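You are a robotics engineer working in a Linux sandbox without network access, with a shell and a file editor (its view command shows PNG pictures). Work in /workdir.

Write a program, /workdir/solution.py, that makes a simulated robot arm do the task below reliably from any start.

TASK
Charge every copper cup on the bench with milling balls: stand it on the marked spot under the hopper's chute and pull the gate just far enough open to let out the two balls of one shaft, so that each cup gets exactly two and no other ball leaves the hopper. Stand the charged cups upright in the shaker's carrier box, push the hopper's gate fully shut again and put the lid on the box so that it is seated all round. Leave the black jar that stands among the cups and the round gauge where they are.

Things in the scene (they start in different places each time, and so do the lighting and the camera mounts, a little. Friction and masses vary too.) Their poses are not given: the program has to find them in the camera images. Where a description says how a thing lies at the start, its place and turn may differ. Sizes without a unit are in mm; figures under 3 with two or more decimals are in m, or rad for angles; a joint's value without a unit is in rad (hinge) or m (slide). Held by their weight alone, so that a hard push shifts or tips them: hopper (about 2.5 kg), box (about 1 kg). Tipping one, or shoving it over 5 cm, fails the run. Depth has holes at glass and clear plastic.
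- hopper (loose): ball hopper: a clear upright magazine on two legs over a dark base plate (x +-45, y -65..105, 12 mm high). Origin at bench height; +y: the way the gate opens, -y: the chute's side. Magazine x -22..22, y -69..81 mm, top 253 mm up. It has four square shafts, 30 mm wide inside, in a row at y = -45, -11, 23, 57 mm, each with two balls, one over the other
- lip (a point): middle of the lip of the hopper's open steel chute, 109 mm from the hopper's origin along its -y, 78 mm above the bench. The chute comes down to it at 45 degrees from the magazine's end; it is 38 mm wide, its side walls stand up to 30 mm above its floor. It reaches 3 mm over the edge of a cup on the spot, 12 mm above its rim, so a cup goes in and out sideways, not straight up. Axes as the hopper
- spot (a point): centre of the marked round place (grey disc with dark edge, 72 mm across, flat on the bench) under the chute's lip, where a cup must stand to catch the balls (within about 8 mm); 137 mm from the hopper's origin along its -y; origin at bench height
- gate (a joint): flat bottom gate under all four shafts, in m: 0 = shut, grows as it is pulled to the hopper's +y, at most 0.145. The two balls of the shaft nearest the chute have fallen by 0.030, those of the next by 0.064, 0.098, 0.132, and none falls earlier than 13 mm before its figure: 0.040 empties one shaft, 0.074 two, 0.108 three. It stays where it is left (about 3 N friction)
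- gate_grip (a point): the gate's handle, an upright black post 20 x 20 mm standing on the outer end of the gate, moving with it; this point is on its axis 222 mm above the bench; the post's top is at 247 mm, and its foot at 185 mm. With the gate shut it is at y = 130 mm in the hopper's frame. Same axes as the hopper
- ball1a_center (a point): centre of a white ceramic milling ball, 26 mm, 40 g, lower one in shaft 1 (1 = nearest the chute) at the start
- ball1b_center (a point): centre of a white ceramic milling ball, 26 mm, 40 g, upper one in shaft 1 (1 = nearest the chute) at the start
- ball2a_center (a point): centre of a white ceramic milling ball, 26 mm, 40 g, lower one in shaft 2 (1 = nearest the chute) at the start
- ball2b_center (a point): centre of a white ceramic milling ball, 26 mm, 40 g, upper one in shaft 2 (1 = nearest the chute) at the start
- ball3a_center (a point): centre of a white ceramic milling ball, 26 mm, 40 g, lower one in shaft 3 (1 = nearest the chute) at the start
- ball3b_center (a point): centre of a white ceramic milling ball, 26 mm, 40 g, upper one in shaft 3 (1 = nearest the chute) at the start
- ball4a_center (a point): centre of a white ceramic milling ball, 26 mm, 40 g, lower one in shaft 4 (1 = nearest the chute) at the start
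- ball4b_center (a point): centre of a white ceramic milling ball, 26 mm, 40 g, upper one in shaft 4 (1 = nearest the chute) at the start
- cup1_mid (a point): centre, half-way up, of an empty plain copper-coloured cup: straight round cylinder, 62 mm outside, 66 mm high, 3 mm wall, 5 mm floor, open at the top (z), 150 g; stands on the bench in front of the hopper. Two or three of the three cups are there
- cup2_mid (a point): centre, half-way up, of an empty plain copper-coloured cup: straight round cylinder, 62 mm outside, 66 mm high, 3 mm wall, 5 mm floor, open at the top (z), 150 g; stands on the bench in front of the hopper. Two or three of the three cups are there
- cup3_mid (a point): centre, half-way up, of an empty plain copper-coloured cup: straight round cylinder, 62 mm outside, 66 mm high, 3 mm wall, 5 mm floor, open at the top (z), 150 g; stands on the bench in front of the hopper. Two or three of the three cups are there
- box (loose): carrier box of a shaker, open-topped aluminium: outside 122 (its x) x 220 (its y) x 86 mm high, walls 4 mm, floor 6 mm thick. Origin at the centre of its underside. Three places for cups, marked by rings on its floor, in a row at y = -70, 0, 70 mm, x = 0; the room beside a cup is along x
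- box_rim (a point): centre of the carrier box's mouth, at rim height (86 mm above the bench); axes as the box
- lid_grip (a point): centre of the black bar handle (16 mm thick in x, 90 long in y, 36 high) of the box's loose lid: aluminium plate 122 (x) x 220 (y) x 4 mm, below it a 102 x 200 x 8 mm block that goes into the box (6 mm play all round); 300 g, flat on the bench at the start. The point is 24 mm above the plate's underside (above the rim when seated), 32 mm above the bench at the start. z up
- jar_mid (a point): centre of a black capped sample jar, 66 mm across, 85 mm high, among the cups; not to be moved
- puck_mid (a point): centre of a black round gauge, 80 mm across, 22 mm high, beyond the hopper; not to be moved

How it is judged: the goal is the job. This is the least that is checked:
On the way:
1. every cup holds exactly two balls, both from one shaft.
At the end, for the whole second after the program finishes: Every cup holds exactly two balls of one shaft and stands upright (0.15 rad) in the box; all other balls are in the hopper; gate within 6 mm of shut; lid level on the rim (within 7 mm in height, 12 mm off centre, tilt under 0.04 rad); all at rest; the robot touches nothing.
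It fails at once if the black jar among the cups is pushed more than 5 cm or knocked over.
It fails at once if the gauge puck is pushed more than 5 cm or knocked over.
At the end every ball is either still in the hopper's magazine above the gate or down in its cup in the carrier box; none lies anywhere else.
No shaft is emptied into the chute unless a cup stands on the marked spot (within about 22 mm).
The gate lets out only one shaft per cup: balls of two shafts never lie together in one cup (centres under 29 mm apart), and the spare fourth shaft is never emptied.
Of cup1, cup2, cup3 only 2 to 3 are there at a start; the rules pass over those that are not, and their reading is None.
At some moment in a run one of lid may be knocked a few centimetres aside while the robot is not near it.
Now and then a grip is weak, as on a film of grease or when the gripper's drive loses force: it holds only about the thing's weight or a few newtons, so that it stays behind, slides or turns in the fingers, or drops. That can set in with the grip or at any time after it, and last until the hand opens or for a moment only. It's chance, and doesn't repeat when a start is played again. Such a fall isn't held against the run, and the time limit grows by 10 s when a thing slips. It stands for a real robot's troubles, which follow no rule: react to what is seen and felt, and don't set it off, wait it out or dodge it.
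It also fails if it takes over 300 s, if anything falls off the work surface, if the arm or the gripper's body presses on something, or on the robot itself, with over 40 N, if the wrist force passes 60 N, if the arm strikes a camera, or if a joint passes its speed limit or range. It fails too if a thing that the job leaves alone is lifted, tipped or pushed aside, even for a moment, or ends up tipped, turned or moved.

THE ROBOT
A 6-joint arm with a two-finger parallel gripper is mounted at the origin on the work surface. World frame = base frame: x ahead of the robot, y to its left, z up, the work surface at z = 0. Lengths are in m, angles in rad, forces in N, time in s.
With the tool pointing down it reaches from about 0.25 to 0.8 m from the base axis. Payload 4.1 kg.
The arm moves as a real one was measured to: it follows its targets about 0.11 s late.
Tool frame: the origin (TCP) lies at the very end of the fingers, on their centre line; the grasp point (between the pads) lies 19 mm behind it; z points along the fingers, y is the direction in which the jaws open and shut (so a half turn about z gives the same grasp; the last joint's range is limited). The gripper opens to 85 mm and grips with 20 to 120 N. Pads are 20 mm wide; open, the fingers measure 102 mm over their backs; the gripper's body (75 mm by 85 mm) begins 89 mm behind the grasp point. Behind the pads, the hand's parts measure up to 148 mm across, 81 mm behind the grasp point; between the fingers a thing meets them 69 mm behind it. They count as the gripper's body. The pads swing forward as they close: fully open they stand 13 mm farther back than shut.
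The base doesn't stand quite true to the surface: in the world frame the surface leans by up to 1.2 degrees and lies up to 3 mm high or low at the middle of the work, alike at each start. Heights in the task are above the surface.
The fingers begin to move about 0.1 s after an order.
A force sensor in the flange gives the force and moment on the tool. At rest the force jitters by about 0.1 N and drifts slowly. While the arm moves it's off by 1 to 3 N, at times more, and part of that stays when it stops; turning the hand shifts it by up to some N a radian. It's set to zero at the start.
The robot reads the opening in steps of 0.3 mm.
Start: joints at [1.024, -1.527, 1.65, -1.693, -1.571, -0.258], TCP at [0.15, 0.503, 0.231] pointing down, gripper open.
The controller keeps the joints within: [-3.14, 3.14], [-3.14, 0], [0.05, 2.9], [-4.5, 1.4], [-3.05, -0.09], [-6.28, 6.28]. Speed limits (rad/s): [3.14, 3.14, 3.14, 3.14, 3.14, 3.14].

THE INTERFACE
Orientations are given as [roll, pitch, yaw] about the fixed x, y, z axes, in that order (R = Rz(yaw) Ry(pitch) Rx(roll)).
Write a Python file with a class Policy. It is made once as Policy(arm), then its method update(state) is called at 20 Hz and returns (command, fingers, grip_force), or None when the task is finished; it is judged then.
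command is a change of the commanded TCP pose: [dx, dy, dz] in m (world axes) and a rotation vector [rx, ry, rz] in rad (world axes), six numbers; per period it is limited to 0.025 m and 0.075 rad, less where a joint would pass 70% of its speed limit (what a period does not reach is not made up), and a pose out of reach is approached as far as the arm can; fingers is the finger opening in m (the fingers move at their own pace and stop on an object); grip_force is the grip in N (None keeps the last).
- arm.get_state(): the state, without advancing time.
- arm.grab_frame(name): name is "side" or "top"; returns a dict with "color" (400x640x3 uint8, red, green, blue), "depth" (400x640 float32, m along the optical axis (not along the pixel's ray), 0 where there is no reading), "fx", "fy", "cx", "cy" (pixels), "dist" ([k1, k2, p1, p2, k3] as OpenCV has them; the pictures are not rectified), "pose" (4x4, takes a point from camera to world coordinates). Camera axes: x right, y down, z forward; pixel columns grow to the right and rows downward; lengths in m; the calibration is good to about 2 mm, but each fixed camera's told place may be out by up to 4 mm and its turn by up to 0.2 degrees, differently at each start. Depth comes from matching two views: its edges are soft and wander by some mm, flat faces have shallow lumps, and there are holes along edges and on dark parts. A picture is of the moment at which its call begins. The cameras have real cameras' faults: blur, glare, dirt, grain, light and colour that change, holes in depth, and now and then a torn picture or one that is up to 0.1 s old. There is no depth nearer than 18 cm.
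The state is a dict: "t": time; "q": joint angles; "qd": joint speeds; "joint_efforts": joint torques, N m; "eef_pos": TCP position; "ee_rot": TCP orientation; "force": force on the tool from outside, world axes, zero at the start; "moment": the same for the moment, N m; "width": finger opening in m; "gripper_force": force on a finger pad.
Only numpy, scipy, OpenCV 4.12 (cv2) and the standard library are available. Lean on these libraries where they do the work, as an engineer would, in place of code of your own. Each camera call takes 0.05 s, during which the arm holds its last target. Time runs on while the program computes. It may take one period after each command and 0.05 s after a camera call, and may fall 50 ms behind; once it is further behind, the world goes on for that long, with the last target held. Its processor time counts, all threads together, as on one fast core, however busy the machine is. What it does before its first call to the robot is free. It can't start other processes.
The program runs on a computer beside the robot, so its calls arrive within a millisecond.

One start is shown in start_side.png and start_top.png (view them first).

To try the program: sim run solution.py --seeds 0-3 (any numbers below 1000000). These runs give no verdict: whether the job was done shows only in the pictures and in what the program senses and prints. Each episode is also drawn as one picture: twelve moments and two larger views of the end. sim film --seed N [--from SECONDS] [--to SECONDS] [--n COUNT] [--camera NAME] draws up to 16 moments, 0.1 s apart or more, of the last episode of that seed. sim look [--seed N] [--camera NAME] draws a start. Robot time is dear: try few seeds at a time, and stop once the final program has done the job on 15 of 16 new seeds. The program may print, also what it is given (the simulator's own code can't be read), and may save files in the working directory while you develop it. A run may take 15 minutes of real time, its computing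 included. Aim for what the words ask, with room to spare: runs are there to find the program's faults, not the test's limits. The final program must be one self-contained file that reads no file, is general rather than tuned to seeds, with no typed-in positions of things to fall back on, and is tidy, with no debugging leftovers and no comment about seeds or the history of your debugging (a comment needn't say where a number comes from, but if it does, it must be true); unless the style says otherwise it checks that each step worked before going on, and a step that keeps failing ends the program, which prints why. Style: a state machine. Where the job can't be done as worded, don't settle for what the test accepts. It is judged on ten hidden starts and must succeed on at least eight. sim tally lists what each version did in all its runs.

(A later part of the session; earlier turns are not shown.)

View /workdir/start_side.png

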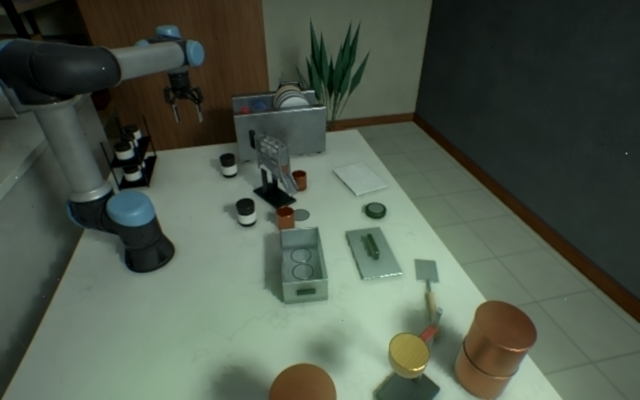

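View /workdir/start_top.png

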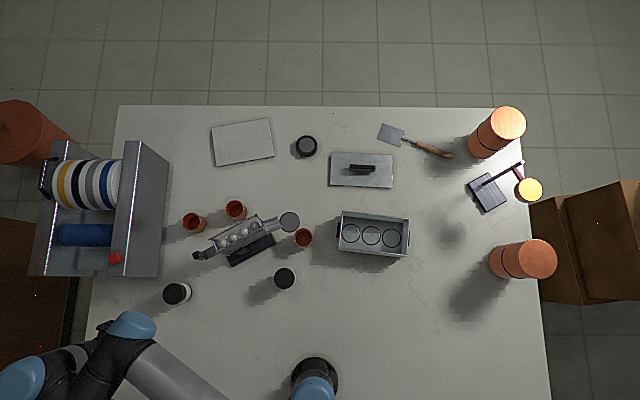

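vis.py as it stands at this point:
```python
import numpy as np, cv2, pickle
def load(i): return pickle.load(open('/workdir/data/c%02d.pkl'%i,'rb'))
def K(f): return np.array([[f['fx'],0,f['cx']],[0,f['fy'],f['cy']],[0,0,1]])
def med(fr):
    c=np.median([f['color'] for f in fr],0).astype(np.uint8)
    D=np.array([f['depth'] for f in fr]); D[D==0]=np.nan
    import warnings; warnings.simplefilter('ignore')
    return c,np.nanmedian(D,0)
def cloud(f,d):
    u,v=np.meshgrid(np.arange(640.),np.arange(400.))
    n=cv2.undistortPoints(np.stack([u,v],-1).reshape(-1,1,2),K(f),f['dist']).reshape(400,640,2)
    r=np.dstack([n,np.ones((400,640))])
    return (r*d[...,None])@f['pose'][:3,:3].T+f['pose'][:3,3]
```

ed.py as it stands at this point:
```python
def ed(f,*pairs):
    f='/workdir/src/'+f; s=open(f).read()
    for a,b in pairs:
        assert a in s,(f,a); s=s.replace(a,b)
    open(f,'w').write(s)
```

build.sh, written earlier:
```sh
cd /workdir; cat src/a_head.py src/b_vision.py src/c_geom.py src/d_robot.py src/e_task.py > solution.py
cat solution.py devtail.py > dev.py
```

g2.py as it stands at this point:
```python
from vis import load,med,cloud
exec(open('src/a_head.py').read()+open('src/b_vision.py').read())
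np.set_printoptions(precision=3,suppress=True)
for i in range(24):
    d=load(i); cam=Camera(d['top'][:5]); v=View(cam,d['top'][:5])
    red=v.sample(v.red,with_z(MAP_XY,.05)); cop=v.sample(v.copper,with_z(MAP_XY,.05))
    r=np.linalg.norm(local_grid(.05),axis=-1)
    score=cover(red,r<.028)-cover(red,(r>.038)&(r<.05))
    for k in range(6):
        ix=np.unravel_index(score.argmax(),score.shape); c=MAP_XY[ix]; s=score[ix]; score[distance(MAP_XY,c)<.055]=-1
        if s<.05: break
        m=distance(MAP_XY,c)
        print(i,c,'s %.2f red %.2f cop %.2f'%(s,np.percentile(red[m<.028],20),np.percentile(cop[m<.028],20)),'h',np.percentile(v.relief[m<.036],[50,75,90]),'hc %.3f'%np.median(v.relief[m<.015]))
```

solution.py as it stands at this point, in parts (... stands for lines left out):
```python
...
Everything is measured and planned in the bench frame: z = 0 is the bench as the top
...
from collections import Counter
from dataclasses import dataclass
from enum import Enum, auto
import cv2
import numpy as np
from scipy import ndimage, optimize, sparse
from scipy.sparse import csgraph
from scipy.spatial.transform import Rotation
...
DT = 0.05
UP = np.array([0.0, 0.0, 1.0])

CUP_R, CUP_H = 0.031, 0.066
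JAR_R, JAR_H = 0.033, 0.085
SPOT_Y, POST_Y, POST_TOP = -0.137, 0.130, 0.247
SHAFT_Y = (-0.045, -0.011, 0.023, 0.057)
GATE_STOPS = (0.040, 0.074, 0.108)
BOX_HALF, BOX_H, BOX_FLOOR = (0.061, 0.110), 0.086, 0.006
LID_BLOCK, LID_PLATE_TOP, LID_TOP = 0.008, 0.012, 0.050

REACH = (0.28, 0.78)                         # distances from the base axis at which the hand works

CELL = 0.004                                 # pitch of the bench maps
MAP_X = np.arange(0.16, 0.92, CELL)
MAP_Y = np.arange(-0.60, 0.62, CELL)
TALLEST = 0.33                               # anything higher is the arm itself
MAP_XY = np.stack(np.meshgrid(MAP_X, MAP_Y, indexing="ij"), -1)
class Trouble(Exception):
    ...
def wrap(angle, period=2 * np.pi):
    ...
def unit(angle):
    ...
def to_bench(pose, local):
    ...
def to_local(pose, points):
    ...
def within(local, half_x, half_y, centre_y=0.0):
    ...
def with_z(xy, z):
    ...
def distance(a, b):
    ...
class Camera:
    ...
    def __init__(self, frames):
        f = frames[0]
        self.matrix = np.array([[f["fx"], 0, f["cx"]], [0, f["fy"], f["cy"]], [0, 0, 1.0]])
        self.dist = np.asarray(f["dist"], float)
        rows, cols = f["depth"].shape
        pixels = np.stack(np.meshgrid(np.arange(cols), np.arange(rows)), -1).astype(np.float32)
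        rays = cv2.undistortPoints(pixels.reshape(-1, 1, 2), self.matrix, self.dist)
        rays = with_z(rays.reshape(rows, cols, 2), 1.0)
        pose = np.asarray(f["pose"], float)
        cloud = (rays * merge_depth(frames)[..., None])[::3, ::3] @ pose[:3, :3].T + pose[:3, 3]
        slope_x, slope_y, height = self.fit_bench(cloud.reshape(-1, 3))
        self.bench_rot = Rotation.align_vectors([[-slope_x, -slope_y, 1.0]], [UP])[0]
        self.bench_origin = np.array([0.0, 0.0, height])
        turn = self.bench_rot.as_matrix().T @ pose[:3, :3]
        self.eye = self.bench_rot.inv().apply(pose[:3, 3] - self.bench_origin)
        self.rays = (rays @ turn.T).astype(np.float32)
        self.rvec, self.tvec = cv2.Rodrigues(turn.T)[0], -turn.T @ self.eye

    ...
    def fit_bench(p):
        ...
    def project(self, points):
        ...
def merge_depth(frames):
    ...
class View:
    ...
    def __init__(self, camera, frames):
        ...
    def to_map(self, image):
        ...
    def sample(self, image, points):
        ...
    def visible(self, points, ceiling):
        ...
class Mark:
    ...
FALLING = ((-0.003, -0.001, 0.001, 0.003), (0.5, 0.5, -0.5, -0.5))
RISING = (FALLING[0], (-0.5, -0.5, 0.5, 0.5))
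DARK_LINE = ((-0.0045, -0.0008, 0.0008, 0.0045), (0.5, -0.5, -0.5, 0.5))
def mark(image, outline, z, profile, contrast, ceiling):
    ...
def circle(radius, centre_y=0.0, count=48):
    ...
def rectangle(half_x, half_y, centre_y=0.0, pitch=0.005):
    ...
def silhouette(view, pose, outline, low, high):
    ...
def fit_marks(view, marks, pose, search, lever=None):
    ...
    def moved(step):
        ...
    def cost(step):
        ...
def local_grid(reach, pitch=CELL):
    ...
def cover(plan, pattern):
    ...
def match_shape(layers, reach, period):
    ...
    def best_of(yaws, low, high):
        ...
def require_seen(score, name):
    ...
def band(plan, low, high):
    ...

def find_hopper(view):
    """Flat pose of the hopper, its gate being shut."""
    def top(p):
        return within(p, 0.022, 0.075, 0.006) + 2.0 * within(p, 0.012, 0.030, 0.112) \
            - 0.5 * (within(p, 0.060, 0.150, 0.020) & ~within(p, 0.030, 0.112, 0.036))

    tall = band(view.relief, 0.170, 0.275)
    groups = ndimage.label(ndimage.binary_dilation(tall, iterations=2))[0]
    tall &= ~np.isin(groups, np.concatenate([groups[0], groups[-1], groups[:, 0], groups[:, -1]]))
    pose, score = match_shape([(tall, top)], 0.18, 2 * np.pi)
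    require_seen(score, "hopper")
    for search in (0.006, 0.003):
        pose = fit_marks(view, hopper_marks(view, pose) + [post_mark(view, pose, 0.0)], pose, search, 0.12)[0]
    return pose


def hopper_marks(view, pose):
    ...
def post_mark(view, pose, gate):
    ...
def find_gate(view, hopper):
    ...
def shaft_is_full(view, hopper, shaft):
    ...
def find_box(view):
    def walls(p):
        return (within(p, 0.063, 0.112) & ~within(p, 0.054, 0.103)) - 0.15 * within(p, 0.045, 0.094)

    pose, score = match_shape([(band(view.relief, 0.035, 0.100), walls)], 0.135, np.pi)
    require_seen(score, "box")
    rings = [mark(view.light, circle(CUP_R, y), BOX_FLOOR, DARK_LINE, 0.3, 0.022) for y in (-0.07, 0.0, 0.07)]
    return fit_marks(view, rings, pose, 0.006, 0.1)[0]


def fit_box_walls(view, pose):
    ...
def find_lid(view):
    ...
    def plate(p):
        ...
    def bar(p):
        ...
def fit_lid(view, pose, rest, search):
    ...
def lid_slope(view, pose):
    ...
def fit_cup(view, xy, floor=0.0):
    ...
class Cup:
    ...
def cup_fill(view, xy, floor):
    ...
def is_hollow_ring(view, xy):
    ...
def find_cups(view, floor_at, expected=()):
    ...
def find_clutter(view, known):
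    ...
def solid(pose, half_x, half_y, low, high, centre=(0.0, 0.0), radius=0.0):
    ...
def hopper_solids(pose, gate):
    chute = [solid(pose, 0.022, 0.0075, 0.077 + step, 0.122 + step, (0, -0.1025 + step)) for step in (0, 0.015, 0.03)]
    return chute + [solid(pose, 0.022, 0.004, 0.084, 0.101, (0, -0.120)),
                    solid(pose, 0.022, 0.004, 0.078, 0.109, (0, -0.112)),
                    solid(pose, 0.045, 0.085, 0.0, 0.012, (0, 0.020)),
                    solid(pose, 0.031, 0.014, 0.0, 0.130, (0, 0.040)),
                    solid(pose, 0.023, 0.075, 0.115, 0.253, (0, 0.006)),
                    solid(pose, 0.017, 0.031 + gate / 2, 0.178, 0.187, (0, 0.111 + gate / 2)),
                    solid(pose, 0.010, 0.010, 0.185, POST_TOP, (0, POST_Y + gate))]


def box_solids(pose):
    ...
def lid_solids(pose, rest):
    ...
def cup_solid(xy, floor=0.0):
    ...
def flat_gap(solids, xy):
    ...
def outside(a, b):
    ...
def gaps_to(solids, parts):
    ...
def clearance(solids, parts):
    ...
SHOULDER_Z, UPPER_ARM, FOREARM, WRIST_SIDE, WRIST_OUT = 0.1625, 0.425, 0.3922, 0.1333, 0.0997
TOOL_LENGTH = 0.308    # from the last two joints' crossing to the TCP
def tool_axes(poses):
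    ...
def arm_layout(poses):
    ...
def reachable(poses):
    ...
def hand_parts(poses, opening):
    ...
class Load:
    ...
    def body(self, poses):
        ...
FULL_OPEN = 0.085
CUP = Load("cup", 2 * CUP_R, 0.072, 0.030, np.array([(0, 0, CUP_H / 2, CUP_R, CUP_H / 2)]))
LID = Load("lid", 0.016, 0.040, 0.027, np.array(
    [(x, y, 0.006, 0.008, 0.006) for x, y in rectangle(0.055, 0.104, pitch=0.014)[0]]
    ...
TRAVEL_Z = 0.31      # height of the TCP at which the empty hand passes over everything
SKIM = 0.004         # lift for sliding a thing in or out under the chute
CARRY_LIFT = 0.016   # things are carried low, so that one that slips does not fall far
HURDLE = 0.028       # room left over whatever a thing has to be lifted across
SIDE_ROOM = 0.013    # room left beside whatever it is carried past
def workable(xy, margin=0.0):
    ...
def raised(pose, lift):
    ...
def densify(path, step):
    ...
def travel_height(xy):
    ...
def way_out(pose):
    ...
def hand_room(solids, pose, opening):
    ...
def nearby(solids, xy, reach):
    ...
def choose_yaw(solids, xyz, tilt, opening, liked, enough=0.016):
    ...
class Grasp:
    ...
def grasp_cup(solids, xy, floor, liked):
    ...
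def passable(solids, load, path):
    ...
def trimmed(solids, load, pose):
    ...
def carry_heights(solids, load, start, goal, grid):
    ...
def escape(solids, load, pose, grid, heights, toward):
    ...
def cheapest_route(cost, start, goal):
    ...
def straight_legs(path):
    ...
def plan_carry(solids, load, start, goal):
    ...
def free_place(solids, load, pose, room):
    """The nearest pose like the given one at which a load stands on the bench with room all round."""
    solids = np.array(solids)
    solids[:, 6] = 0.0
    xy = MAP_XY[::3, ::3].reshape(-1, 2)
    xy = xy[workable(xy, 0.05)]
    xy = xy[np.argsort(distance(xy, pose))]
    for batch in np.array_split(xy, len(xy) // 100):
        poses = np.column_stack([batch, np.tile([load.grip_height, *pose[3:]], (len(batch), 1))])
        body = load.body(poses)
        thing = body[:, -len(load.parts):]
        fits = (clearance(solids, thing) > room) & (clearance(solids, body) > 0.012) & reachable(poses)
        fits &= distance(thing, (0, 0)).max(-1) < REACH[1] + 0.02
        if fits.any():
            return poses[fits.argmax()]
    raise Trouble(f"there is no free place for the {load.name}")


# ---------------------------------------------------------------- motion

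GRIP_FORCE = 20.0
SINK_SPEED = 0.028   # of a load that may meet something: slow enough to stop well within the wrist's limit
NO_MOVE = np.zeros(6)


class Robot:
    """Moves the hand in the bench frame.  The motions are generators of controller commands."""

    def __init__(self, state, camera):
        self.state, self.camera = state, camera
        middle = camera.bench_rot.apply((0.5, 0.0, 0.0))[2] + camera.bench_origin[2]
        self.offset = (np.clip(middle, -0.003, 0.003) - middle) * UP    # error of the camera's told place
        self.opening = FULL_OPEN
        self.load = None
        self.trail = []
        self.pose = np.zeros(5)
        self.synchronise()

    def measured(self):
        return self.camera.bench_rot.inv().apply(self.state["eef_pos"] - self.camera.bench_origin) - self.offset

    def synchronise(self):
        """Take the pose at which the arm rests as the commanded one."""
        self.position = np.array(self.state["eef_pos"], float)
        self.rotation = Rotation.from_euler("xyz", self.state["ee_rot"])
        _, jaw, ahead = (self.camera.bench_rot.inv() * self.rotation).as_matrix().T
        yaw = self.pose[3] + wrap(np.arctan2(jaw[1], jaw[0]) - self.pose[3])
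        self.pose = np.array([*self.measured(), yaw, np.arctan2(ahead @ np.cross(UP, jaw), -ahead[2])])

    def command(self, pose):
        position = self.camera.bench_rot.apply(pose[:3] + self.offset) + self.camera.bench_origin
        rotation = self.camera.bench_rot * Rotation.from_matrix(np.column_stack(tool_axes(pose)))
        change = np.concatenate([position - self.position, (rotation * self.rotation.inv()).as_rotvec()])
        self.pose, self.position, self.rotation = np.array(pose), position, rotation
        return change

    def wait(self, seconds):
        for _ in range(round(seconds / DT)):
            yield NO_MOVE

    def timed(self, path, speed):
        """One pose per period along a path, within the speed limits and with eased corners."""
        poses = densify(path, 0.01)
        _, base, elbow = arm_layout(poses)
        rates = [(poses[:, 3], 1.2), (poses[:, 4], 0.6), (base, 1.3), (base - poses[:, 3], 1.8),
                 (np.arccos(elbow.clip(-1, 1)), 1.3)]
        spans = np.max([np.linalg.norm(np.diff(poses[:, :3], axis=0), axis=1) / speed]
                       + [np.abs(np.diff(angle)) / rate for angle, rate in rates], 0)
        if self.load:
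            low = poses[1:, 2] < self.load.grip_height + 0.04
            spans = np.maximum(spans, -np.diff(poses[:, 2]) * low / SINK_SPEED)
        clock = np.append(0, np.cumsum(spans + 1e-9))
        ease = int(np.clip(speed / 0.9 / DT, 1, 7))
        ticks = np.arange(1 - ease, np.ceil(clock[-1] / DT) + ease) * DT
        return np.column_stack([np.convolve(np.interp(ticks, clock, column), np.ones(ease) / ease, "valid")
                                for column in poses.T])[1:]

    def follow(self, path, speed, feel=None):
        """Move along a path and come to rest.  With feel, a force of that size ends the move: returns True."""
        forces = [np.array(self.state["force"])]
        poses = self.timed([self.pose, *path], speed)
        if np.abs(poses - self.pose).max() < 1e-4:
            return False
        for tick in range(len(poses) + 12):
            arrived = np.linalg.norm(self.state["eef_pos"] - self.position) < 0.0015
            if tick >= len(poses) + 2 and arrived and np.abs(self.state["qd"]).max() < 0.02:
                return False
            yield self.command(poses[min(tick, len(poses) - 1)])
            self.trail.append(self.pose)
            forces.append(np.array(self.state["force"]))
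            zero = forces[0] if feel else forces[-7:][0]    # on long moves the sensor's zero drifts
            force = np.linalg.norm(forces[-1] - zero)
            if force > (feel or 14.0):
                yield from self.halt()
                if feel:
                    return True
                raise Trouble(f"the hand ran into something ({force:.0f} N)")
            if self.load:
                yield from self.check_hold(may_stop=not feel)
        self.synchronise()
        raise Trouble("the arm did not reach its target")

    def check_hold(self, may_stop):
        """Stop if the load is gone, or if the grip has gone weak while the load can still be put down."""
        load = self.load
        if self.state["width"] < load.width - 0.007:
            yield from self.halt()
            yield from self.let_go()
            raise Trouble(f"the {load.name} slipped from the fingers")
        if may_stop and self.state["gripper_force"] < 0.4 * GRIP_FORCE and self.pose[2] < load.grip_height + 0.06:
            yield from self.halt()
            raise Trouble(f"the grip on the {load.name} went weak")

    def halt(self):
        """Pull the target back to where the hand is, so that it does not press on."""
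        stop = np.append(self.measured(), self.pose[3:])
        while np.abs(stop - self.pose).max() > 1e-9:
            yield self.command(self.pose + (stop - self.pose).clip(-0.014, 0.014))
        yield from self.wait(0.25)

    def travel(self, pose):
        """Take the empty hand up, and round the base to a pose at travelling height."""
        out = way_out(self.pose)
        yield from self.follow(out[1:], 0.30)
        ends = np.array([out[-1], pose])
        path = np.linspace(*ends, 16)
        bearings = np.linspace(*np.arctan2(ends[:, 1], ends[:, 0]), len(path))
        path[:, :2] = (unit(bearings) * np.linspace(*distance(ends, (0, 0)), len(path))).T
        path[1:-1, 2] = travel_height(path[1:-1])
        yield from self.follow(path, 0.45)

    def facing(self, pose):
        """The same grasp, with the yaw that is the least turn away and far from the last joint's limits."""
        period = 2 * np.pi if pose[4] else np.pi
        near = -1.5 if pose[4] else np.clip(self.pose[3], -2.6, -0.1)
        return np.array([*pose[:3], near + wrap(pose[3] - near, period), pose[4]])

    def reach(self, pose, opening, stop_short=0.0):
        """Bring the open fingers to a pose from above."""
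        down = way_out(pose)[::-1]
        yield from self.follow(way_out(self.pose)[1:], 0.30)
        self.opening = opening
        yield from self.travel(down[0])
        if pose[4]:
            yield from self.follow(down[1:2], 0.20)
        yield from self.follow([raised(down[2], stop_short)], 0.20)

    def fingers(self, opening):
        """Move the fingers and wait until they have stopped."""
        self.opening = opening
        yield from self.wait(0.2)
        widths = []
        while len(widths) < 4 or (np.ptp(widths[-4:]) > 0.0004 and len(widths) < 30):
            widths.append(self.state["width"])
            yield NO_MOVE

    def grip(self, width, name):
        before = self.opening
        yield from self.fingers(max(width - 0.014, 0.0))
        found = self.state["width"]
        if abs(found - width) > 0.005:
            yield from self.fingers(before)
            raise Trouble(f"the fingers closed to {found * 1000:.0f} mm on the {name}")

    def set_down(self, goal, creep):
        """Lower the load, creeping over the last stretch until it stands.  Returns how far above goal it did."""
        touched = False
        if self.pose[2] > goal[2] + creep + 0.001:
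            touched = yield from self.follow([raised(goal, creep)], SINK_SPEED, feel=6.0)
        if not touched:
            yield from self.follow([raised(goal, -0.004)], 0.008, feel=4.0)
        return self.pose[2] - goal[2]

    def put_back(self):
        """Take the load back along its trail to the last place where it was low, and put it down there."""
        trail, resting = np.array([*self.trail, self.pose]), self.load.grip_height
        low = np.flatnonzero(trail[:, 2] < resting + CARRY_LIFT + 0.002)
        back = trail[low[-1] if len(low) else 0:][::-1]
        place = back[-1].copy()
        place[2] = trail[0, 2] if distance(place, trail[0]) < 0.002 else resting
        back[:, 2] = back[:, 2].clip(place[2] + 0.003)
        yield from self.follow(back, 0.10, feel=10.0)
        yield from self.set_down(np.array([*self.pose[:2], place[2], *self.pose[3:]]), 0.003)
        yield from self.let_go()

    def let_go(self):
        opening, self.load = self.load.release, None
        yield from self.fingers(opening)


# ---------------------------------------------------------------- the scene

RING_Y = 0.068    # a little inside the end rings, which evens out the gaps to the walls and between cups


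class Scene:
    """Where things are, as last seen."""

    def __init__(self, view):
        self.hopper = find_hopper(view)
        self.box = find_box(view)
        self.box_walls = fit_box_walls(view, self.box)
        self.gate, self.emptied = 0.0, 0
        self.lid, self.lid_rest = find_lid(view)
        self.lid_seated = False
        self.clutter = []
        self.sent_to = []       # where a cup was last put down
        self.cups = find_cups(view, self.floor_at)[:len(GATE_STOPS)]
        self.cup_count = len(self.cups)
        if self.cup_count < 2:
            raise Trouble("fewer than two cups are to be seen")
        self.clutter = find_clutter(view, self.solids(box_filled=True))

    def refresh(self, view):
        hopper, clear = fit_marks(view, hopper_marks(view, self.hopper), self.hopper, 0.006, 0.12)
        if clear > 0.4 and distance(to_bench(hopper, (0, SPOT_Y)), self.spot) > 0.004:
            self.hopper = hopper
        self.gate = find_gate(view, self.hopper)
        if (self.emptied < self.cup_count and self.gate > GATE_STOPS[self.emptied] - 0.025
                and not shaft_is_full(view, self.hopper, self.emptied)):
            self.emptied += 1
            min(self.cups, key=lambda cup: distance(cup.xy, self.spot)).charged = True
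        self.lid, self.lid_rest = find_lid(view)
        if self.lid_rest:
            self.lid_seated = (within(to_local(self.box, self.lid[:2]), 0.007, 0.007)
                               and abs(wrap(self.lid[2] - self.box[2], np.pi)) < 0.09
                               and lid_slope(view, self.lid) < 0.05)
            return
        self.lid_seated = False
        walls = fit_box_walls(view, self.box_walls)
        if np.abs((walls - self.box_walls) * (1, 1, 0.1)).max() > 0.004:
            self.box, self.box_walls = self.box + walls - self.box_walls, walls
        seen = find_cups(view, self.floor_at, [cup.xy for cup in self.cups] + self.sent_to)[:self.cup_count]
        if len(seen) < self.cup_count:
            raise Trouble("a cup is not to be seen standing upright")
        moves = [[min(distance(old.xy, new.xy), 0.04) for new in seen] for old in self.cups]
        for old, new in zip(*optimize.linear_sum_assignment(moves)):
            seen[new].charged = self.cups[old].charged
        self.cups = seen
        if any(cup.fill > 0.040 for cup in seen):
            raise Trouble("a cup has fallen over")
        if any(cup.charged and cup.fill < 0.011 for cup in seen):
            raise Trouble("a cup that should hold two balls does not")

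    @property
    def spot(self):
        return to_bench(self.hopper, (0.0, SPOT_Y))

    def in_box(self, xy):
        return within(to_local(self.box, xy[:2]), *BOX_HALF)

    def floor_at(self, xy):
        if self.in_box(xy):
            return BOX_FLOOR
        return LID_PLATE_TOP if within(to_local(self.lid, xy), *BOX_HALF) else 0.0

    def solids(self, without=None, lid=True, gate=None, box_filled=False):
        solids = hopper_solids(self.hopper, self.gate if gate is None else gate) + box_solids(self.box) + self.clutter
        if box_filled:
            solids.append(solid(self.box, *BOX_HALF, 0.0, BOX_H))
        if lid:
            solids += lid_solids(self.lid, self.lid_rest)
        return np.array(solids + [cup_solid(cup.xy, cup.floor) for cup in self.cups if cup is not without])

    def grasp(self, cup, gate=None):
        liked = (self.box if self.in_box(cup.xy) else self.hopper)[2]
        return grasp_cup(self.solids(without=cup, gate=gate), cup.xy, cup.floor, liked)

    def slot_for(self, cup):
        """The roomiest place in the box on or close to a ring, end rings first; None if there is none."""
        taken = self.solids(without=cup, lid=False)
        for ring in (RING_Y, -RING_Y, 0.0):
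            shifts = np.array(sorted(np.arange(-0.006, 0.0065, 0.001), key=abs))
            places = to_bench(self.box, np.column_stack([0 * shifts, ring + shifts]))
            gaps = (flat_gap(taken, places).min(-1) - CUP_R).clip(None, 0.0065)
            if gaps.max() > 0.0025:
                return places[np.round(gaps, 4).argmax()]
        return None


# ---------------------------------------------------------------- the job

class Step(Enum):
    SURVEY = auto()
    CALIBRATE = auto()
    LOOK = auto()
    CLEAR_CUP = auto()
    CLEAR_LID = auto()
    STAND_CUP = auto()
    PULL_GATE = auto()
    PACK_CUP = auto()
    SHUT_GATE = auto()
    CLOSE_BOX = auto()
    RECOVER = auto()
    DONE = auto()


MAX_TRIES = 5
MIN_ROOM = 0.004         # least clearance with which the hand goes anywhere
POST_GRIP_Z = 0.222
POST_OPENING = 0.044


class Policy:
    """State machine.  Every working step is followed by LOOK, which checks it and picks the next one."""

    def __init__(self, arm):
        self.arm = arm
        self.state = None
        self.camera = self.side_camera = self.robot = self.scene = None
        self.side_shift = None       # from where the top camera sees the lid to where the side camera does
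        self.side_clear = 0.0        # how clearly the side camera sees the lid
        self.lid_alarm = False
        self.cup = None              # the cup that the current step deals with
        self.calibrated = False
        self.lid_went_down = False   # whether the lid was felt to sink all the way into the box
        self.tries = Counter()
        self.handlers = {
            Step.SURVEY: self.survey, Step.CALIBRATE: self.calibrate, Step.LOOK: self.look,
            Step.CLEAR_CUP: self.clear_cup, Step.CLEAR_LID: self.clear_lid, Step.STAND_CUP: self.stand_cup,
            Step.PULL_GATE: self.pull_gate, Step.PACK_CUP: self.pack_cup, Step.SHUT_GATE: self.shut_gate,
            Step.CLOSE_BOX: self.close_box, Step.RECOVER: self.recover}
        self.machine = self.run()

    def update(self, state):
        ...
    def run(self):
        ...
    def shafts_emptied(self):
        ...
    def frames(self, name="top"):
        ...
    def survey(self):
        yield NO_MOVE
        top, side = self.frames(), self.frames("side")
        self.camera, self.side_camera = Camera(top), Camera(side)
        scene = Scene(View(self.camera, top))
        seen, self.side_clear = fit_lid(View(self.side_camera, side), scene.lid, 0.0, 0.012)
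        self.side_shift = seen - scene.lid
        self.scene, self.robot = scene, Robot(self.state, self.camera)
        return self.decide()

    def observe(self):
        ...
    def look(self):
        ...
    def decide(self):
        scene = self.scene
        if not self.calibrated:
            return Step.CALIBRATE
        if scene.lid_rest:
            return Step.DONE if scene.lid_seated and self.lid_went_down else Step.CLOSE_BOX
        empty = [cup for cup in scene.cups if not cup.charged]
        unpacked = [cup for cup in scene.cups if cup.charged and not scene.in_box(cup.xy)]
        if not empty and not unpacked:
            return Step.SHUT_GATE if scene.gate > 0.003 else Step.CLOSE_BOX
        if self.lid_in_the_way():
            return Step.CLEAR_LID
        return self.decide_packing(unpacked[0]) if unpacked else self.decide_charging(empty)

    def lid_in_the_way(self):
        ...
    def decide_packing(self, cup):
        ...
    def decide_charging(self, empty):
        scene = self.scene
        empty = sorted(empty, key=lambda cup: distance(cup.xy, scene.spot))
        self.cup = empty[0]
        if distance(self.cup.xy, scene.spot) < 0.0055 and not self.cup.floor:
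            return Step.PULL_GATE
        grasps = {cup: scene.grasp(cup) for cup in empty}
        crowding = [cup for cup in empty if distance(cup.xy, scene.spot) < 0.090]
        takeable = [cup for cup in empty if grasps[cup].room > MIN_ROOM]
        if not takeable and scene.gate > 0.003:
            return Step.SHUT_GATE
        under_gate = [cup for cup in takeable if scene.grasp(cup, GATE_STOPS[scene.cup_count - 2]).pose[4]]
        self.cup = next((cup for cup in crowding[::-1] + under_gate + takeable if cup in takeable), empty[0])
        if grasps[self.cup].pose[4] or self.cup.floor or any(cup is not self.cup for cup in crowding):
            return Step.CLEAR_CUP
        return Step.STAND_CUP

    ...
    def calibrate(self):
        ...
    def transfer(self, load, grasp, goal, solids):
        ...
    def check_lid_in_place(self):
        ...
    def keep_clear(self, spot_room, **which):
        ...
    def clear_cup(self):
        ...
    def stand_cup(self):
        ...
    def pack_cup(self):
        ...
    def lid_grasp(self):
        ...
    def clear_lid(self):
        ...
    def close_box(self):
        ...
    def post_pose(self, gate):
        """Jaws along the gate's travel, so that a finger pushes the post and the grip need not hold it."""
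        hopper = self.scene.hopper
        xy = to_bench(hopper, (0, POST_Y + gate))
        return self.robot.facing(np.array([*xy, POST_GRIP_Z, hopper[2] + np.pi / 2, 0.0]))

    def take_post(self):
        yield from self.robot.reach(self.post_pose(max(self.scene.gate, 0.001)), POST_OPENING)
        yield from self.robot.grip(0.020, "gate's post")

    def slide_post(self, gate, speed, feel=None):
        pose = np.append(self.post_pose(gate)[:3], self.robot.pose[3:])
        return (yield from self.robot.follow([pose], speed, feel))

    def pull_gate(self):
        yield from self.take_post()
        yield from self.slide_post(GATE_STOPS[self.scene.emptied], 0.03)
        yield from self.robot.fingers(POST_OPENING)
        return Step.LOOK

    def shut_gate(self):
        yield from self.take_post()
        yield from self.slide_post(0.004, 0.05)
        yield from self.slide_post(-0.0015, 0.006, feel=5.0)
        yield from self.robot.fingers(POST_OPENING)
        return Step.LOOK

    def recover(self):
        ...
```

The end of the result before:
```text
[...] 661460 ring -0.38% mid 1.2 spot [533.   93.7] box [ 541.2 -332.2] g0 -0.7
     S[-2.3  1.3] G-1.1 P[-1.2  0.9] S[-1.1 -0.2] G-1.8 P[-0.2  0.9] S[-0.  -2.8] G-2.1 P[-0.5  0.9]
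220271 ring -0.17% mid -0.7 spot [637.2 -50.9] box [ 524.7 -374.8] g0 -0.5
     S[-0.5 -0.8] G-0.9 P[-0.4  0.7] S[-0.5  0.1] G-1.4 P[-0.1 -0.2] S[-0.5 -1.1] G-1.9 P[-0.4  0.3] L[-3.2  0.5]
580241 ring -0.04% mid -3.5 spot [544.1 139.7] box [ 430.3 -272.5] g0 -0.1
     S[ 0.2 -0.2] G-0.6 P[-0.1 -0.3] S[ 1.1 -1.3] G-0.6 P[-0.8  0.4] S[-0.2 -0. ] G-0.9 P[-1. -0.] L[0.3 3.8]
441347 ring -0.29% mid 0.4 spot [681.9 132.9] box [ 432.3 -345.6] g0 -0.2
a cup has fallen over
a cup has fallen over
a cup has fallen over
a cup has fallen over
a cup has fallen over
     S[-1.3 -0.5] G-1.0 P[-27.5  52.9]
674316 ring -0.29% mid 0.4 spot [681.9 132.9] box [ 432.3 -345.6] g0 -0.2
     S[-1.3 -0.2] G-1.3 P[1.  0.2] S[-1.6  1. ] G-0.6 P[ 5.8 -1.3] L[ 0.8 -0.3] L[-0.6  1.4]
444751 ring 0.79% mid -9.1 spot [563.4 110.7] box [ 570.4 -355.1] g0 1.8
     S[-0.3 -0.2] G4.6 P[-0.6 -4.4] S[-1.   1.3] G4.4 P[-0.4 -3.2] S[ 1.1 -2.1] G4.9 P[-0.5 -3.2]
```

```bash
cd /workdir && python - <<'E'
import pickle,glob,numpy as np
np.set_printoptions(precision=1,suppress=True,linewidth=250)
for f in sorted(glob.glob('runs/*.pkl')):
    L=[l for l in pickle.load(open(f,'rb'))['log'] if l[1]=='SHUT_GATE' and l[7]>10]
    if not L: continue
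    k=next((i for i in range(1,len(L)) if L[i][0]-L[i-1][0]>1),len(L)); L=L[:k]
    d=L[-1][2][:2]-L[0][2][:2]; d/=np.linalg.norm(d)
    print(f[-10:],'\n pos',np.array([(l[2][:2]-L[-1][2][:2])@d*1e3 for l in L[-28:]]),'\n F  ',np.array([-l[4][:2]@d for l in L[-28:]]),'\n |dF|',np.array([np.linalg.norm(l[4]-L[-24][4]) for l in L[-28:]]))
E
```

```text
822889.pkl 
 pos [-35.1 -32.6 -30.1 -27.6 -25.1 -22.6 -20.1 -17.6 -15.1 -12.6 -10.1  -7.6  -5.1  -2.6  -0.1   0.    0.    0.    0.    0.    0.    0.    0.    0.    0.    0.    0.    0. ] 
 F   [2.2 1.9 2.5 1.7 2.7 2.3 2.3 2.2 2.4 2.3 2.8 4.  3.1 2.7 2.8 2.9 1.9 2.  1.9 2.2 2.2 1.8 2.1 1.8 1.9 2.  2.  2. ] 
 |dF| [0.8 0.9 0.4 1.2 0.  0.7 0.6 0.7 1.1 1.  1.1 1.5 1.3 0.9 0.8 1.1 1.4 1.2 1.3 1.2 1.1 1.3 1.5 1.6 1.4 1.5 1.7 1.6]
618522.pkl 
 pos [-5.5 -5.5 -5.5 -5.5 -5.2 -4.9 -4.6 -4.3 -4.  -3.7 -3.4 -3.1 -2.8 -2.5 -2.2 -1.9 -1.6 -1.3 -1.  -0.7 -0.4 -0.1  0.   0.   0.   0.   0.   0. ] 
 F   [5.2 4.4 3.2 4.3 4.1 4.5 4.4 4.9 4.7 4.7 5.  4.8 4.7 4.8 4.8 4.6 4.7 4.7 4.4 5.6 7.1 6.8 6.6 6.3 6.8 6.4 6.7 7.1] 
 |dF| [1.2 0.4 1.1 0.3 0.  0.4 0.4 0.8 0.6 0.7 1.  0.8 1.1 1.  1.  0.7 0.8 0.7 0.3 1.5 3.1 2.8 2.6 2.5 2.9 2.8 2.9 3.3]
998698.pkl 
 pos [-5.5 -5.5 -5.5 -5.5 -5.2 -4.9 -4.6 -4.3 -4.  -3.7 -3.4 -3.1 -2.8 -2.5 -2.2 -1.9 -1.6 -1.3 -1.  -0.7 -0.4 -0.1  0.   0.   0.   0.   0.   0. ] 
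 F   [-1.3 -1.5 -1.2 -1.3 -0.7 -0.6 -0.6 -0.6 -0.5 -0.9 -1.1 -1.1 -1.  -1.2 -0.9 -0.6 -0.8 -0.6 -1.1 -1.1 -1.   0.1 -0.5 -0.1 -0.4 -0.5 -0.3 -0.2] 
 |dF| [0.9 0.8 0.7 0.6 0.  0.5 0.4 0.5 0.5 0.2 0.6 0.8 0.7 0.8 0.7 0.6 0.6 0.9 0.8 0.7 1.  1.1 0.9 1.  1.  1.1 1.3 1.2]
807558.pkl 
 pos [-5.5 -5.5 -5.5 -5.5 -5.2 -4.9 -4.6 -4.3 -4.  -3.7 -3.4 -3.1 -2.8 -2.5 -2.2 -1.9 -1.6 -1.3 -1.  -0.7 -0.4 -0.1  0.   0.   0.   0.   0.   0. ] 
 F   [4.9 5.3 4.5 5.1 5.2 4.8 5.2 5.2 5.1 5.3 4.7 4.5 4.8 4.9 5.2 4.3 4.3 3.9 4.8 4.9 5.1 6.4 6.7 6.2 6.  5.9 6.2 6. ] 
 |dF| [0.4 0.4 0.8 0.4 0.  0.4 0.4 0.5 0.9 1.  0.8 0.8 0.5 0.4 0.2 0.9 0.9 1.3 0.4 0.3 0.3 1.5 1.6 1.3 1.2 0.9 1.1 0.9]
661460.pkl 
 pos [-5.5 -5.5 -5.5 -5.5 -5.2 -4.9 -4.6 -4.3 -4.  -3.7 -3.4 -3.1 -2.8 -2.5 -2.2 -1.9 -1.6 -1.3 -1.  -0.7 -0.4 -0.1  0.   0.   0.   0.   0.   0. ] 
 F   [3.6 1.9 2.1 2.3 3.1 3.  3.2 3.1 3.2 3.2 3.2 3.2 3.2 3.2 3.1 3.1 3.5 3.  3.1 3.1 2.9 3.  3.2 5.5 4.9 4.8 5.  5.1] 
 |dF| [1.3 1.6 1.6 1.1 0.  0.5 0.5 0.3 0.6 0.5 0.5 0.8 0.5 1.  0.8 0.8 1.1 1.  0.7 0.9 0.9 0.7 1.2 2.6 1.9 1.9 2.1 2. ]
220271.pkl 
 pos [-5.5 -5.5 -5.5 -5.5 -5.2 -4.9 -4.6 -4.3 -4.  -3.7 -3.4 -3.1 -2.8 -2.5 -2.2 -1.9 -1.6 -1.3 -1.  -0.7 -0.4 -0.1  0.   0.   0.   0.   0.   0. ] 
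 F   [4.9 5.1 4.4 4.4 5.1 4.7 4.3 4.9 5.  5.2 4.9 4.9 4.9 4.8 4.8 4.6 4.8 4.8 4.4 4.6 4.4 4.4 5.5 5.4 5.1 5.2 5.  5.4] 
 |dF| [1.4 0.9 0.9 1.  0.  0.8 0.9 0.3 0.2 0.5 0.4 0.5 0.5 0.6 0.6 1.1 1.  0.8 1.  1.1 0.9 1.  0.9 0.6 0.4 0.6 0.6 0.9]
580241.pkl 
 pos [-5.5 -5.5 -5.5 -5.5 -5.2 -4.9 -4.6 -4.3 -4.  -3.7 -3.4 -3.1 -2.8 -2.5 -2.2 -1.9 -1.6 -1.3 -1.  -0.7 -0.4 -0.1  0.   0.   0.   0.   0.   0. ] 
 F   [2.9 2.6 2.  2.4 2.2 2.3 2.2 2.6 2.9 2.9 2.8 3.  2.2 2.6 2.6 2.6 2.5 2.6 2.6 2.7 4.  4.  3.9 3.3 3.3 3.9 3.3 3.8] 
 |dF| [0.8 0.6 0.2 0.4 0.  0.5 0.5 0.6 0.8 1.  0.6 0.8 0.2 0.5 0.6 0.8 0.4 0.4 0.4 0.5 1.9 2.2 2.4 1.9 1.9 2.1 1.7 2.1]
674316.pkl 
 pos [-5.5 -5.5 -5.5 -5.5 -5.2 -4.9 -4.6 -4.3 -4.  -3.7 -3.4 -3.1 -2.8 -2.5 -2.2 -1.9 -1.6 -1.3 -1.  -0.7 -0.4 -0.1  0.   0.   0.   0.   0.   0. ] 
 F   [2.6 2.  1.5 1.3 1.7 1.9 2.4 2.3 1.8 1.5 1.1 1.2 1.5 0.9 1.1 1.  1.2 1.3 1.6 1.7 1.5 1.6 1.6 3.6 2.7 2.8 3.  3. ] 
 |dF| [1.1 0.4 0.9 0.6 0.  0.5 1.  0.8 0.8 0.7 0.9 0.9 0.9 1.  0.5 0.8 0.6 0.6 0.2 0.5 0.6 0.7 0.5 1.9 1.1 1.2 1.3 1.3]
444751.pkl 
 pos [-5.5 -5.5 -5.5 -5.5 -5.2 -4.9 -4.6 -4.3 -4.  -3.7 -3.4 -3.1 -2.8 -2.5 -2.2 -1.9 -1.6 -1.3 -1.  -0.7 -0.4 -0.1  0.   0.   0.   0.   0.   0. ] 
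 F   [3.7 3.1 3.6 3.6 4.  4.1 4.5 4.2 4.4 4.1 4.1 4.1 3.7 3.8 4.1 3.4 4.1 4.2 4.7 5.2 5.  5.2 5.3 4.8 5.3 4.9 5.  4.8] 
 |dF| [1.7 1.9 0.9 0.4 0.  0.2 0.9 0.5 0.4 0.6 0.3 0.4 0.8 0.6 0.6 0.9 0.5 0.9 0.8 1.4 1.3 1.6 1.4 1.  1.5 1.3 1.2 1.1]
```

```bash
cd /workdir && cat > hp.py <<'E'
from solution import *
from vis import load
import itertools
ims=[]
for i in (11,0,6):
    d=load(i); cam=Camera(d['top'][:5])
    for fr in (d['top'][:5],d['top'][3:],d['top'][1:6]):
        v=View(cam,fr); h=find_hopper(v)
        c=[fit_marks(v,[m],h,0.003)[1] for m in hopper_marks(v,h)+[post_mark(v,h,0)]]
        print(i,h.round(3),np.round(c,2))
    k=np.rint((h[:2]-MAP_XY[0,0])/CELL).astype(int)
    r=View(cam,d['top'][3:]).relief[max(k[0]-50,0):k[0]+50,k[1]-50:k[1]+50][::-1,::-1]
    px=cam.project(np.array([[*h[:2],0.1]]))[0].astype(int)
    im=cv2.resize(d['top'][3]['color'][px[1]-60:px[1]+60,px[0]-60:px[0]+60,::-1],(400,400),interpolation=cv2.INTER_CUBIC)
    ims.append(np.vstack([im,cv2.applyColorMap(cv2.resize((r/0.28*255).clip(0,255).astype(np.uint8),(400,400),interpolation=0),cv2.COLORMAP_JET)]))
cv2.imwrite('pics/a.png',np.hstack(ims))
E
python hp.py
```

View /workdir/pics/a.png

```text
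11 [ 0.598  0.076 -0.467] [0.63 0.81 0.71]
11 [0.637 0.148 2.638] [0.32 0.05 0.42]
11 [ 0.598  0.076 -0.467] [0.61 0.8  0.71]
0 [0.611 0.071 0.226] [0.43 0.85 0.85]
0 [0.611 0.071 0.226] [0.43 0.77 0.85]
0 [0.611 0.072 0.226] [0.44 0.8  0.85]
6 [ 0.569  0.073 -0.113] [ 0.62 -0.    0.92]
6 [ 0.57   0.074 -0.107] [0.62 0.   0.91]
6 [ 0.57   0.074 -0.104] [0.63 0.01 0.91]
```

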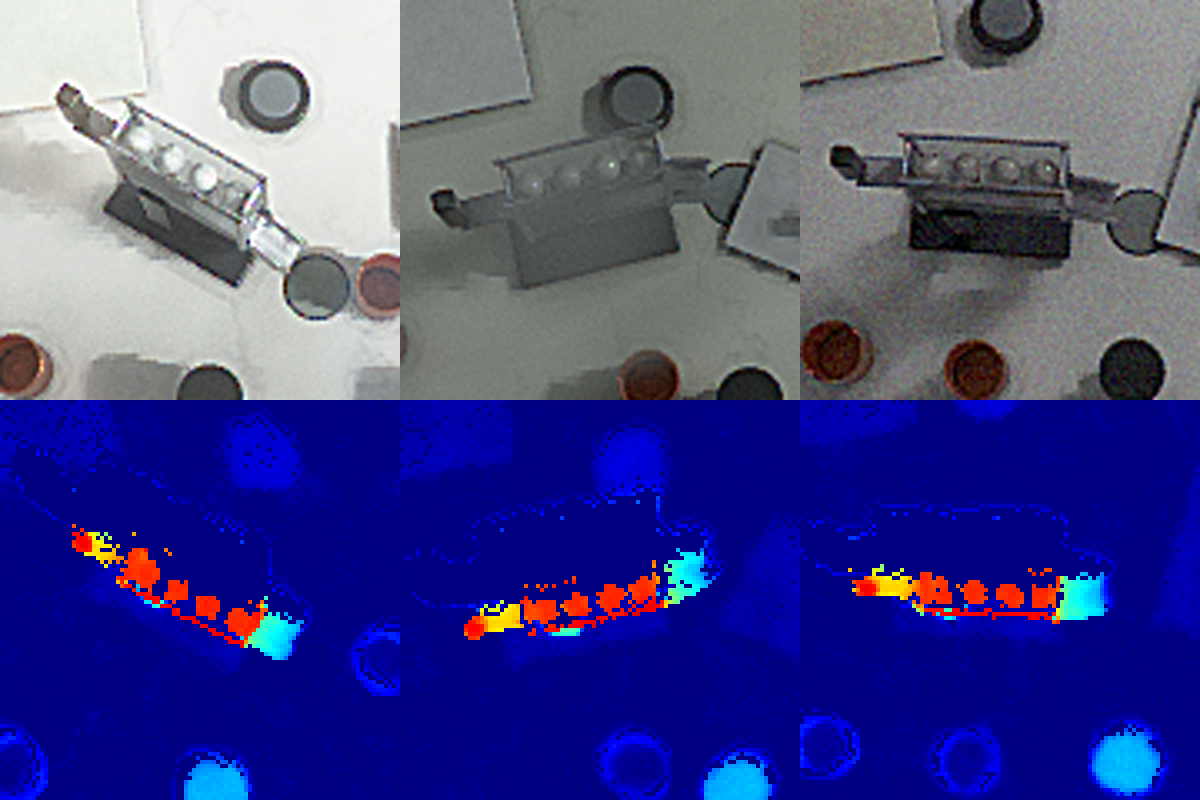

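```bash
cd /workdir && cp solution.py v10.py && python - <<'E'
from ed import ed
ed('b_vision.py',("""    tall = band(view.relief, 0.170, 0.275)
""","""    def chute(p):
        return within(p, 0.018, 0.018, -0.090)

    tall = band(view.relief, 0.170, 0.275)
"""),
("""    pose, score = match_shape([(tall, top)], 0.18, 2 * np.pi)
    require_seen(score, "hopper")
    for search in (0.006, 0.003):
        pose = fit_marks(view, hopper_marks(view, pose) + [post_mark(view, pose, 0.0)], pose, search, 0.12)[0]
    return pose
""","""    pose, score = match_shape([(tall, top), (0.5 + 0.5 * band(view.relief, 0.070, 0.165), chute)], 0.18, 2 * np.pi)
    require_seen(score, "hopper")
    for search in (0.009, 0.006, 0.003):
        pose, clear = fit_marks(view, hopper_marks(view, pose) + [post_mark(view, pose, 0.0)], pose, search, 0.12)
    require_seen(clear, "hopper's outline")
    return pose
"""),
("""    rings = [mark(view.light, circle(CUP_R, y), BOX_FLOOR, DARK_LINE, 0.3, 0.022) for y in (-0.07, 0.0, 0.07)]
    return fit_marks(view, rings, pose, 0.006, 0.1)[0]
""","""    return fit_marks(view, [ring_mark(view, y) for y in (-RING_PITCH, 0.0, RING_PITCH)], pose, 0.006, 0.1)[0]


def ring_mark(view, y):
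    return mark(view.light, circle(CUP_R, y), BOX_FLOOR, DARK_LINE, 0.3, 0.022)


def magnification(view, box):
    \"\"\"How much larger than life the camera sees the bench.

    The spacing of the box's rings and the depth of the bench each give a rough figure; they are
    averaged and drawn a little towards 1.\"\"\"
    near, far = (to_local(box, fit_marks(view, [ring_mark(view, y)], box, 0.003)[0][:2])[1]
                 for y in (-RING_PITCH, RING_PITCH))
    figures = np.array([(far - near) / (2 * RING_PITCH), -view.camera.bench_height / view.camera.eye[2]])
    return 1.0 + 0.45 * figures.clip(-0.012, 0.012).sum()
"""),
("""        self.bench_origin = np.array([0.0, 0.0, height])
""","""        self.bench_origin = np.array([0.0, 0.0, height])
        self.bench_height = height + 0.5 * slope_x      # in the world frame, at the middle of the work
"""))
ed('a_head.py',("""LID_BLOCK,""","""RING_PITCH = 0.070
LID_BLOCK,"""))
ed('d_robot.py',("""    def __init__(self, state, camera):
        self.state, self.camera = state, camera
        middle = camera.bench_rot.apply((0.5, 0.0, 0.0))[2] + camera.bench_origin[2]
        self.offset = (np.clip(middle, -0.003, 0.003) - middle) * UP    # error of the camera's told place
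""","""    def __init__(self, state, camera, scale):
        self.state, self.camera = state, camera
        self.stretch = np.array([scale, scale, 1.0])    # of the bench frame, about the camera
        self.offset = (np.clip(camera.bench_height, -0.003, 0.003) - camera.bench_height) * UP    # the camera's error
"""),
("""        return self.camera.bench_rot.inv().apply(self.state["eef_pos"] - self.camera.bench_origin) - self.offset
""","""        camera = self.camera
        true = camera.bench_rot.inv().apply(self.state["eef_pos"] - camera.bench_origin)
        return camera.eye + (true - self.offset - camera.eye) * self.stretch
"""),
("""        position = self.camera.bench_rot.apply(pose[:3] + self.offset) + self.camera.bench_origin
        rotation = self.camera.bench_rot * Rotation""","""        camera = self.camera
        true = camera.eye + (pose[:3] - camera.eye) / self.stretch + self.offset
        position = camera.bench_rot.apply(true) + camera.bench_origin
        rotation = camera.bench_rot * Rotation"""))
ed('e_task.py',("""        self.gate, self.emptied = 0.0, 0
""","""        self.gate, self.emptied = 0.0, 0
        self.gate_zero = find_gate(view, self.hopper)    # what the camera reads with the gate shut
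"""),
("""        self.gate = find_gate(view, self.hopper)
""","""        self.gate = find_gate(view, self.hopper) - self.gate_zero
"""),
("""        self.tries = Counter()
""","""        self.post_error = 0.0        # how much farther open the gate is seen than the hand put it
        self.tries = Counter()
"""),
("""        scene = Scene(View(self.camera, top))
""","""        view = View(self.camera, top)
        scene = Scene(view)
"""),
("Robot(self.state, self.camera)","Robot(self.state, self.camera, magnification(view, scene.box))"),
("""(0, POST_Y + gate))
        return self.robot.facing""","""(0, POST_Y + gate - self.post_error))
        return self.robot.facing"""),
("""        yield from self.take_post()
        yield from self.slide_post(GATE_STOPS[self.scene.emptied], 0.03)
        yield from self.robot.fingers(POST_OPENING)
        return Step.LOOK
""","""        stop = GATE_STOPS[self.scene.emptied]
        yield from self.take_post()
        yield from self.slide_post(stop, 0.03)
        return (yield from self.leave_post(stop))
"""),
("""        yield from self.slide_post(0.004, 0.05)
        yield from self.slide_post(-0.0015, 0.006, feel=5.0)
        yield from self.robot.fingers(POST_OPENING)
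        return Step.LOOK
""","""        yield from self.slide_post(min(self.scene.gate - 0.002, 0.004), 0.05)
        yield from self.slide_post(-0.0025, 0.006, feel=5.0)
        return (yield from self.leave_post(0.0))
"""),
("""    def pull_gate(self):
""","""    def leave_post(self, wanted):
        \"\"\"Let go and look.  A small miss is a measuring error, and is allowed for next time.\"\"\"
        yield from self.robot.fingers(POST_OPENING)
        yield from self.observe()
        if abs(self.scene.gate - wanted) < 0.007:
            self.post_error = np.clip(self.post_error + self.scene.gate - wanted, -0.007, 0.007)
        return self.decide()

    def pull_gate(self):
"""),
("""State machine.  Every working step is followed by LOOK, which checks it and picks the next one.""",
"""State machine.  Every working step is followed by a look, which checks it and picks the next one."""),
("Step.SHUT_GATE if scene.gate > 0.003","Step.SHUT_GATE if scene.gate > GATE_SHUT"),
("not takeable and scene.gate > 0.003","not takeable and scene.gate > GATE_SHUT"),
("""POST_GRIP_Z = 0.222
""","""GATE_SHUT = 0.0025       # largest reading that counts as shut
POST_GRIP_Z = 0.222
"""))
E
bash build.sh; awk 'length>120{print FILENAME": "FNR": "length}' solution.py
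cat > hp.py <<'E'
from solution import *
import v10,glob,pickle,time
from vis import load
sets=[(i,load(i)['top']) for i in range(25)]
for i,T in sets:
    cam=Camera(T[:5]); out=[]
    for fr in (T[:5],T[3:],T[1:6]):
        v=View(cam,fr); t=time.process_time(); h=find_hopper(v); t=time.process_time()-t; h0=v10.find_hopper(v)
        c=[fit_marks(v,[m],h,0.003)[1] for m in hopper_marks(v,h)+[post_mark(v,h,0)]]
        out.append('%s d%.1f %.3f g%.1f'%(np.round(c,2),1e3*distance(h,h0),wrap(h[2]-h0[2]),1e3*find_gate(v,h)))
    print(i,'%.2fs'%t,'mag %.2f%%'%(100*(magnification(v,find_box(v))-1)),' | '.join(out))
E
OMP_NUM_THREADS=1 OPENBLAS_NUM_THREADS=1 python hp.py; grep -n "Robot(\|Scene\|find_gate" mock.py | head -20
```

```text
0 0.33s mag 0.23% [0.43 0.85 0.85] d0.1 -0.000 g0.3 | [0.43 0.77 0.85] d0.0 -0.000 g0.3 | [0.44 0.8  0.85] d0.1 -0.001 g0.4
1 0.35s mag -0.15% [0.7  0.91 0.84] d0.0 0.000 g-0.5 | [0.7  0.91 0.84] d0.0 0.001 g-0.5 | [0.7  0.91 0.84] d0.0 -0.000 g-0.6
2 0.35s mag -0.46% [0.87 0.91 0.85] d0.1 -0.000 g-1.0 | [0.89 0.9  0.85] d0.1 -0.000 g-1.1 | [0.88 0.9  0.84] d0.0 0.000 g-1.0
3 0.34s mag -0.04% [0.82 0.88 0.93] d0.0 0.000 g0.6 | [0.83 0.9  0.93] d0.0 -0.000 g0.7 | [0.83 0.9  0.93] d0.1 0.000 g0.6
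4 0.36s mag -0.07% [0.76 0.91 0.86] d0.1 0.000 g0.2 | [0.77 0.91 0.85] d0.0 0.001 g0.3 | [0.75 0.91 0.85] d0.1 -0.001 g0.2
5 0.34s mag -0.18% [0.78 0.92 0.65] d0.1 0.000 g-0.6 | [0.75 0.9  0.65] d0.1 -0.000 g-0.5 | [0.78 0.92 0.65] d0.0 -0.000 g-0.6
6 0.35s mag 0.46% [0.82 0.96 0.93] d7.4 0.061 g0.3 | [0.82 0.96 0.92] d6.6 0.054 g0.3 | [0.8  0.96 0.92] d6.2 0.052 g0.3
7 0.36s mag -0.14% [0.56 0.92 0.85] d0.1 0.001 g-0.1 | [0.57 0.92 0.85] d0.1 -0.000 g-0.1 | [0.57 0.92 0.85] d0.1 -0.000 g-0.0
8 0.34s mag 0.02% [0.81 0.94 0.69] d0.0 0.000 g0.4 | [0.81 0.94 0.69] d0.1 0.000 g0.3 | [0.81 0.94 0.68] d0.1 -0.000 g0.3
9 0.34s mag 0.09% [0.86 0.89 0.77] d0.1 0.000 g0.5 | [0.86 0.89 0.77] d0.1 0.000 g0.4 | [0.84 0.89 0.78] d0.1 -0.000 g0.5
10 0.34s mag -0.20% [0.9  0.91 0.81] d0.1 0.000 g-0.2 | [0.89 0.91 0.8 ] d0.0 -0.000 g-0.2 | [0.87 0.91 0.81] d0.1 -0.000 g-0.2
11 0.34s mag -0.32% [0.63 0.81 0.71] d0.1 0.000 g-1.7 | [0.6  0.8  0.71] d82.2 -3.104 g-1.7 | [0.61 0.8  0.71] d0.0 -0.000 g-1.8
12 0.33s mag 0.08% [0.73 0.91 0.87] d0.1 -0.000 g-0.2 | [0.73 0.91 0.87] d0.1 0.000 g0.0 | [0.74 0.91 0.87] d0.1 0.000 g-0.2
13 0.35s mag 0.10% [0.78 0.92 0.8 ] d0.0 -0.000 g0.4 | [0.79 0.91 0.8 ] d0.0 0.000 g0.3 | [0.78 0.92 0.81] d0.0 0.000 g0.4
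14 0.35s mag 0.04% [0.79 0.9  0.76] d0.0 -0.000 g-0.1 | [0.8  0.9  0.76] d0.1 0.001 g0.0 | [0.82 0.9  0.75] d0.1 0.000 g-0.0
15 0.36s mag 0.57% [0.61 0.94 0.83] d0.0 0.000 g1.0 | [0.62 0.94 0.79] d0.0 0.000 g1.1 | [0.62 0.94 0.82] d0.0 -0.000 g1.0
16 0.33s mag 0.25% [0.82 0.87 0.93] d0.5 -0.004 g0.6 | [0.74 0.89 0.94] d0.0 -0.000 g0.3 | [0.81 0.89 0.93] d0.1 0.000 g0.3
17 0.35s mag -0.18% [0.76 0.95 0.8 ] d0.0 -0.001 g-1.3 | [0.76 0.95 0.8 ] d0.0 -0.000 g-1.3 | [0.76 0.95 0.8 ] d0.0 -0.000 g-1.3
18 0.34s mag 0.39% [0.86 0.94 0.82] d0.1 -0.000 g0.8 | [0.87 0.94 0.82] d0.0 -0.000 g0.8 | [0.86 0.94 0.81] d0.0 0.000 g0.8
19 0.35s mag -0.21% [0.83 0.93 0.52] d0.0 0.000 g-0.8 | [0.83 0.92 0.52] d0.0 0.000 g-0.8 | [0.81 0.92 0.52] d0.1 0.001 g-0.8
20 0.35s mag 0.08% [0.74 0.94 0.72] d0.0 0.000 g-0.7 | [0.74 0.94 0.72] d0.1 -0.000 g-0.9 | [0.72 0.94 0.71] d0.0 0.000 g-0.6
21 0.35s mag -0.22% [0.88 0.94 0.78] d0.1 0.000 g0.2 | [0.87 0.94 0.78] d0.0 0.000 g0.2 | [0.87 0.94 0.78] d0.1 -0.000 g0.2
22 0.33s mag -0.05% [0.83 0.85 0.87] d0.1 0.000 g-0.5 | [0.83 0.85 0.86] d0.0 0.000 g-0.5 | [0.84 0.84 0.86] d0.0 0.000 g-0.5
23 0.34s mag 0.41% [0.76 0.92 0.72] d0.1 0.000 g0.7 | [0.75 0.92 0.72] d0.0 -0.000 g0.7 | [0.77 0.93 0.72] d0.1 -0.000 g0.7
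24 0.35s mag 0.68% [0.84 0.92 0.9 ] d0.0 -0.000 g1.7 | [0.83 0.92 0.9 ] d0.0 -0.000 g1.6 | [0.84 0.92 0.9 ] d0.1 -0.000 g1.6
11:        sc=Scene.__new__(Scene); sc.hopper=np.array([U(.45,.66),U(.04,.26),U(-.55,.65)]); sc.box=np.array([U(.32,.56),U(-.41,-.2),U(-.15,.15)])
26:        s.scene=s.sc0; s.robot=Robot(s.state,Cam); return s.decide()
```

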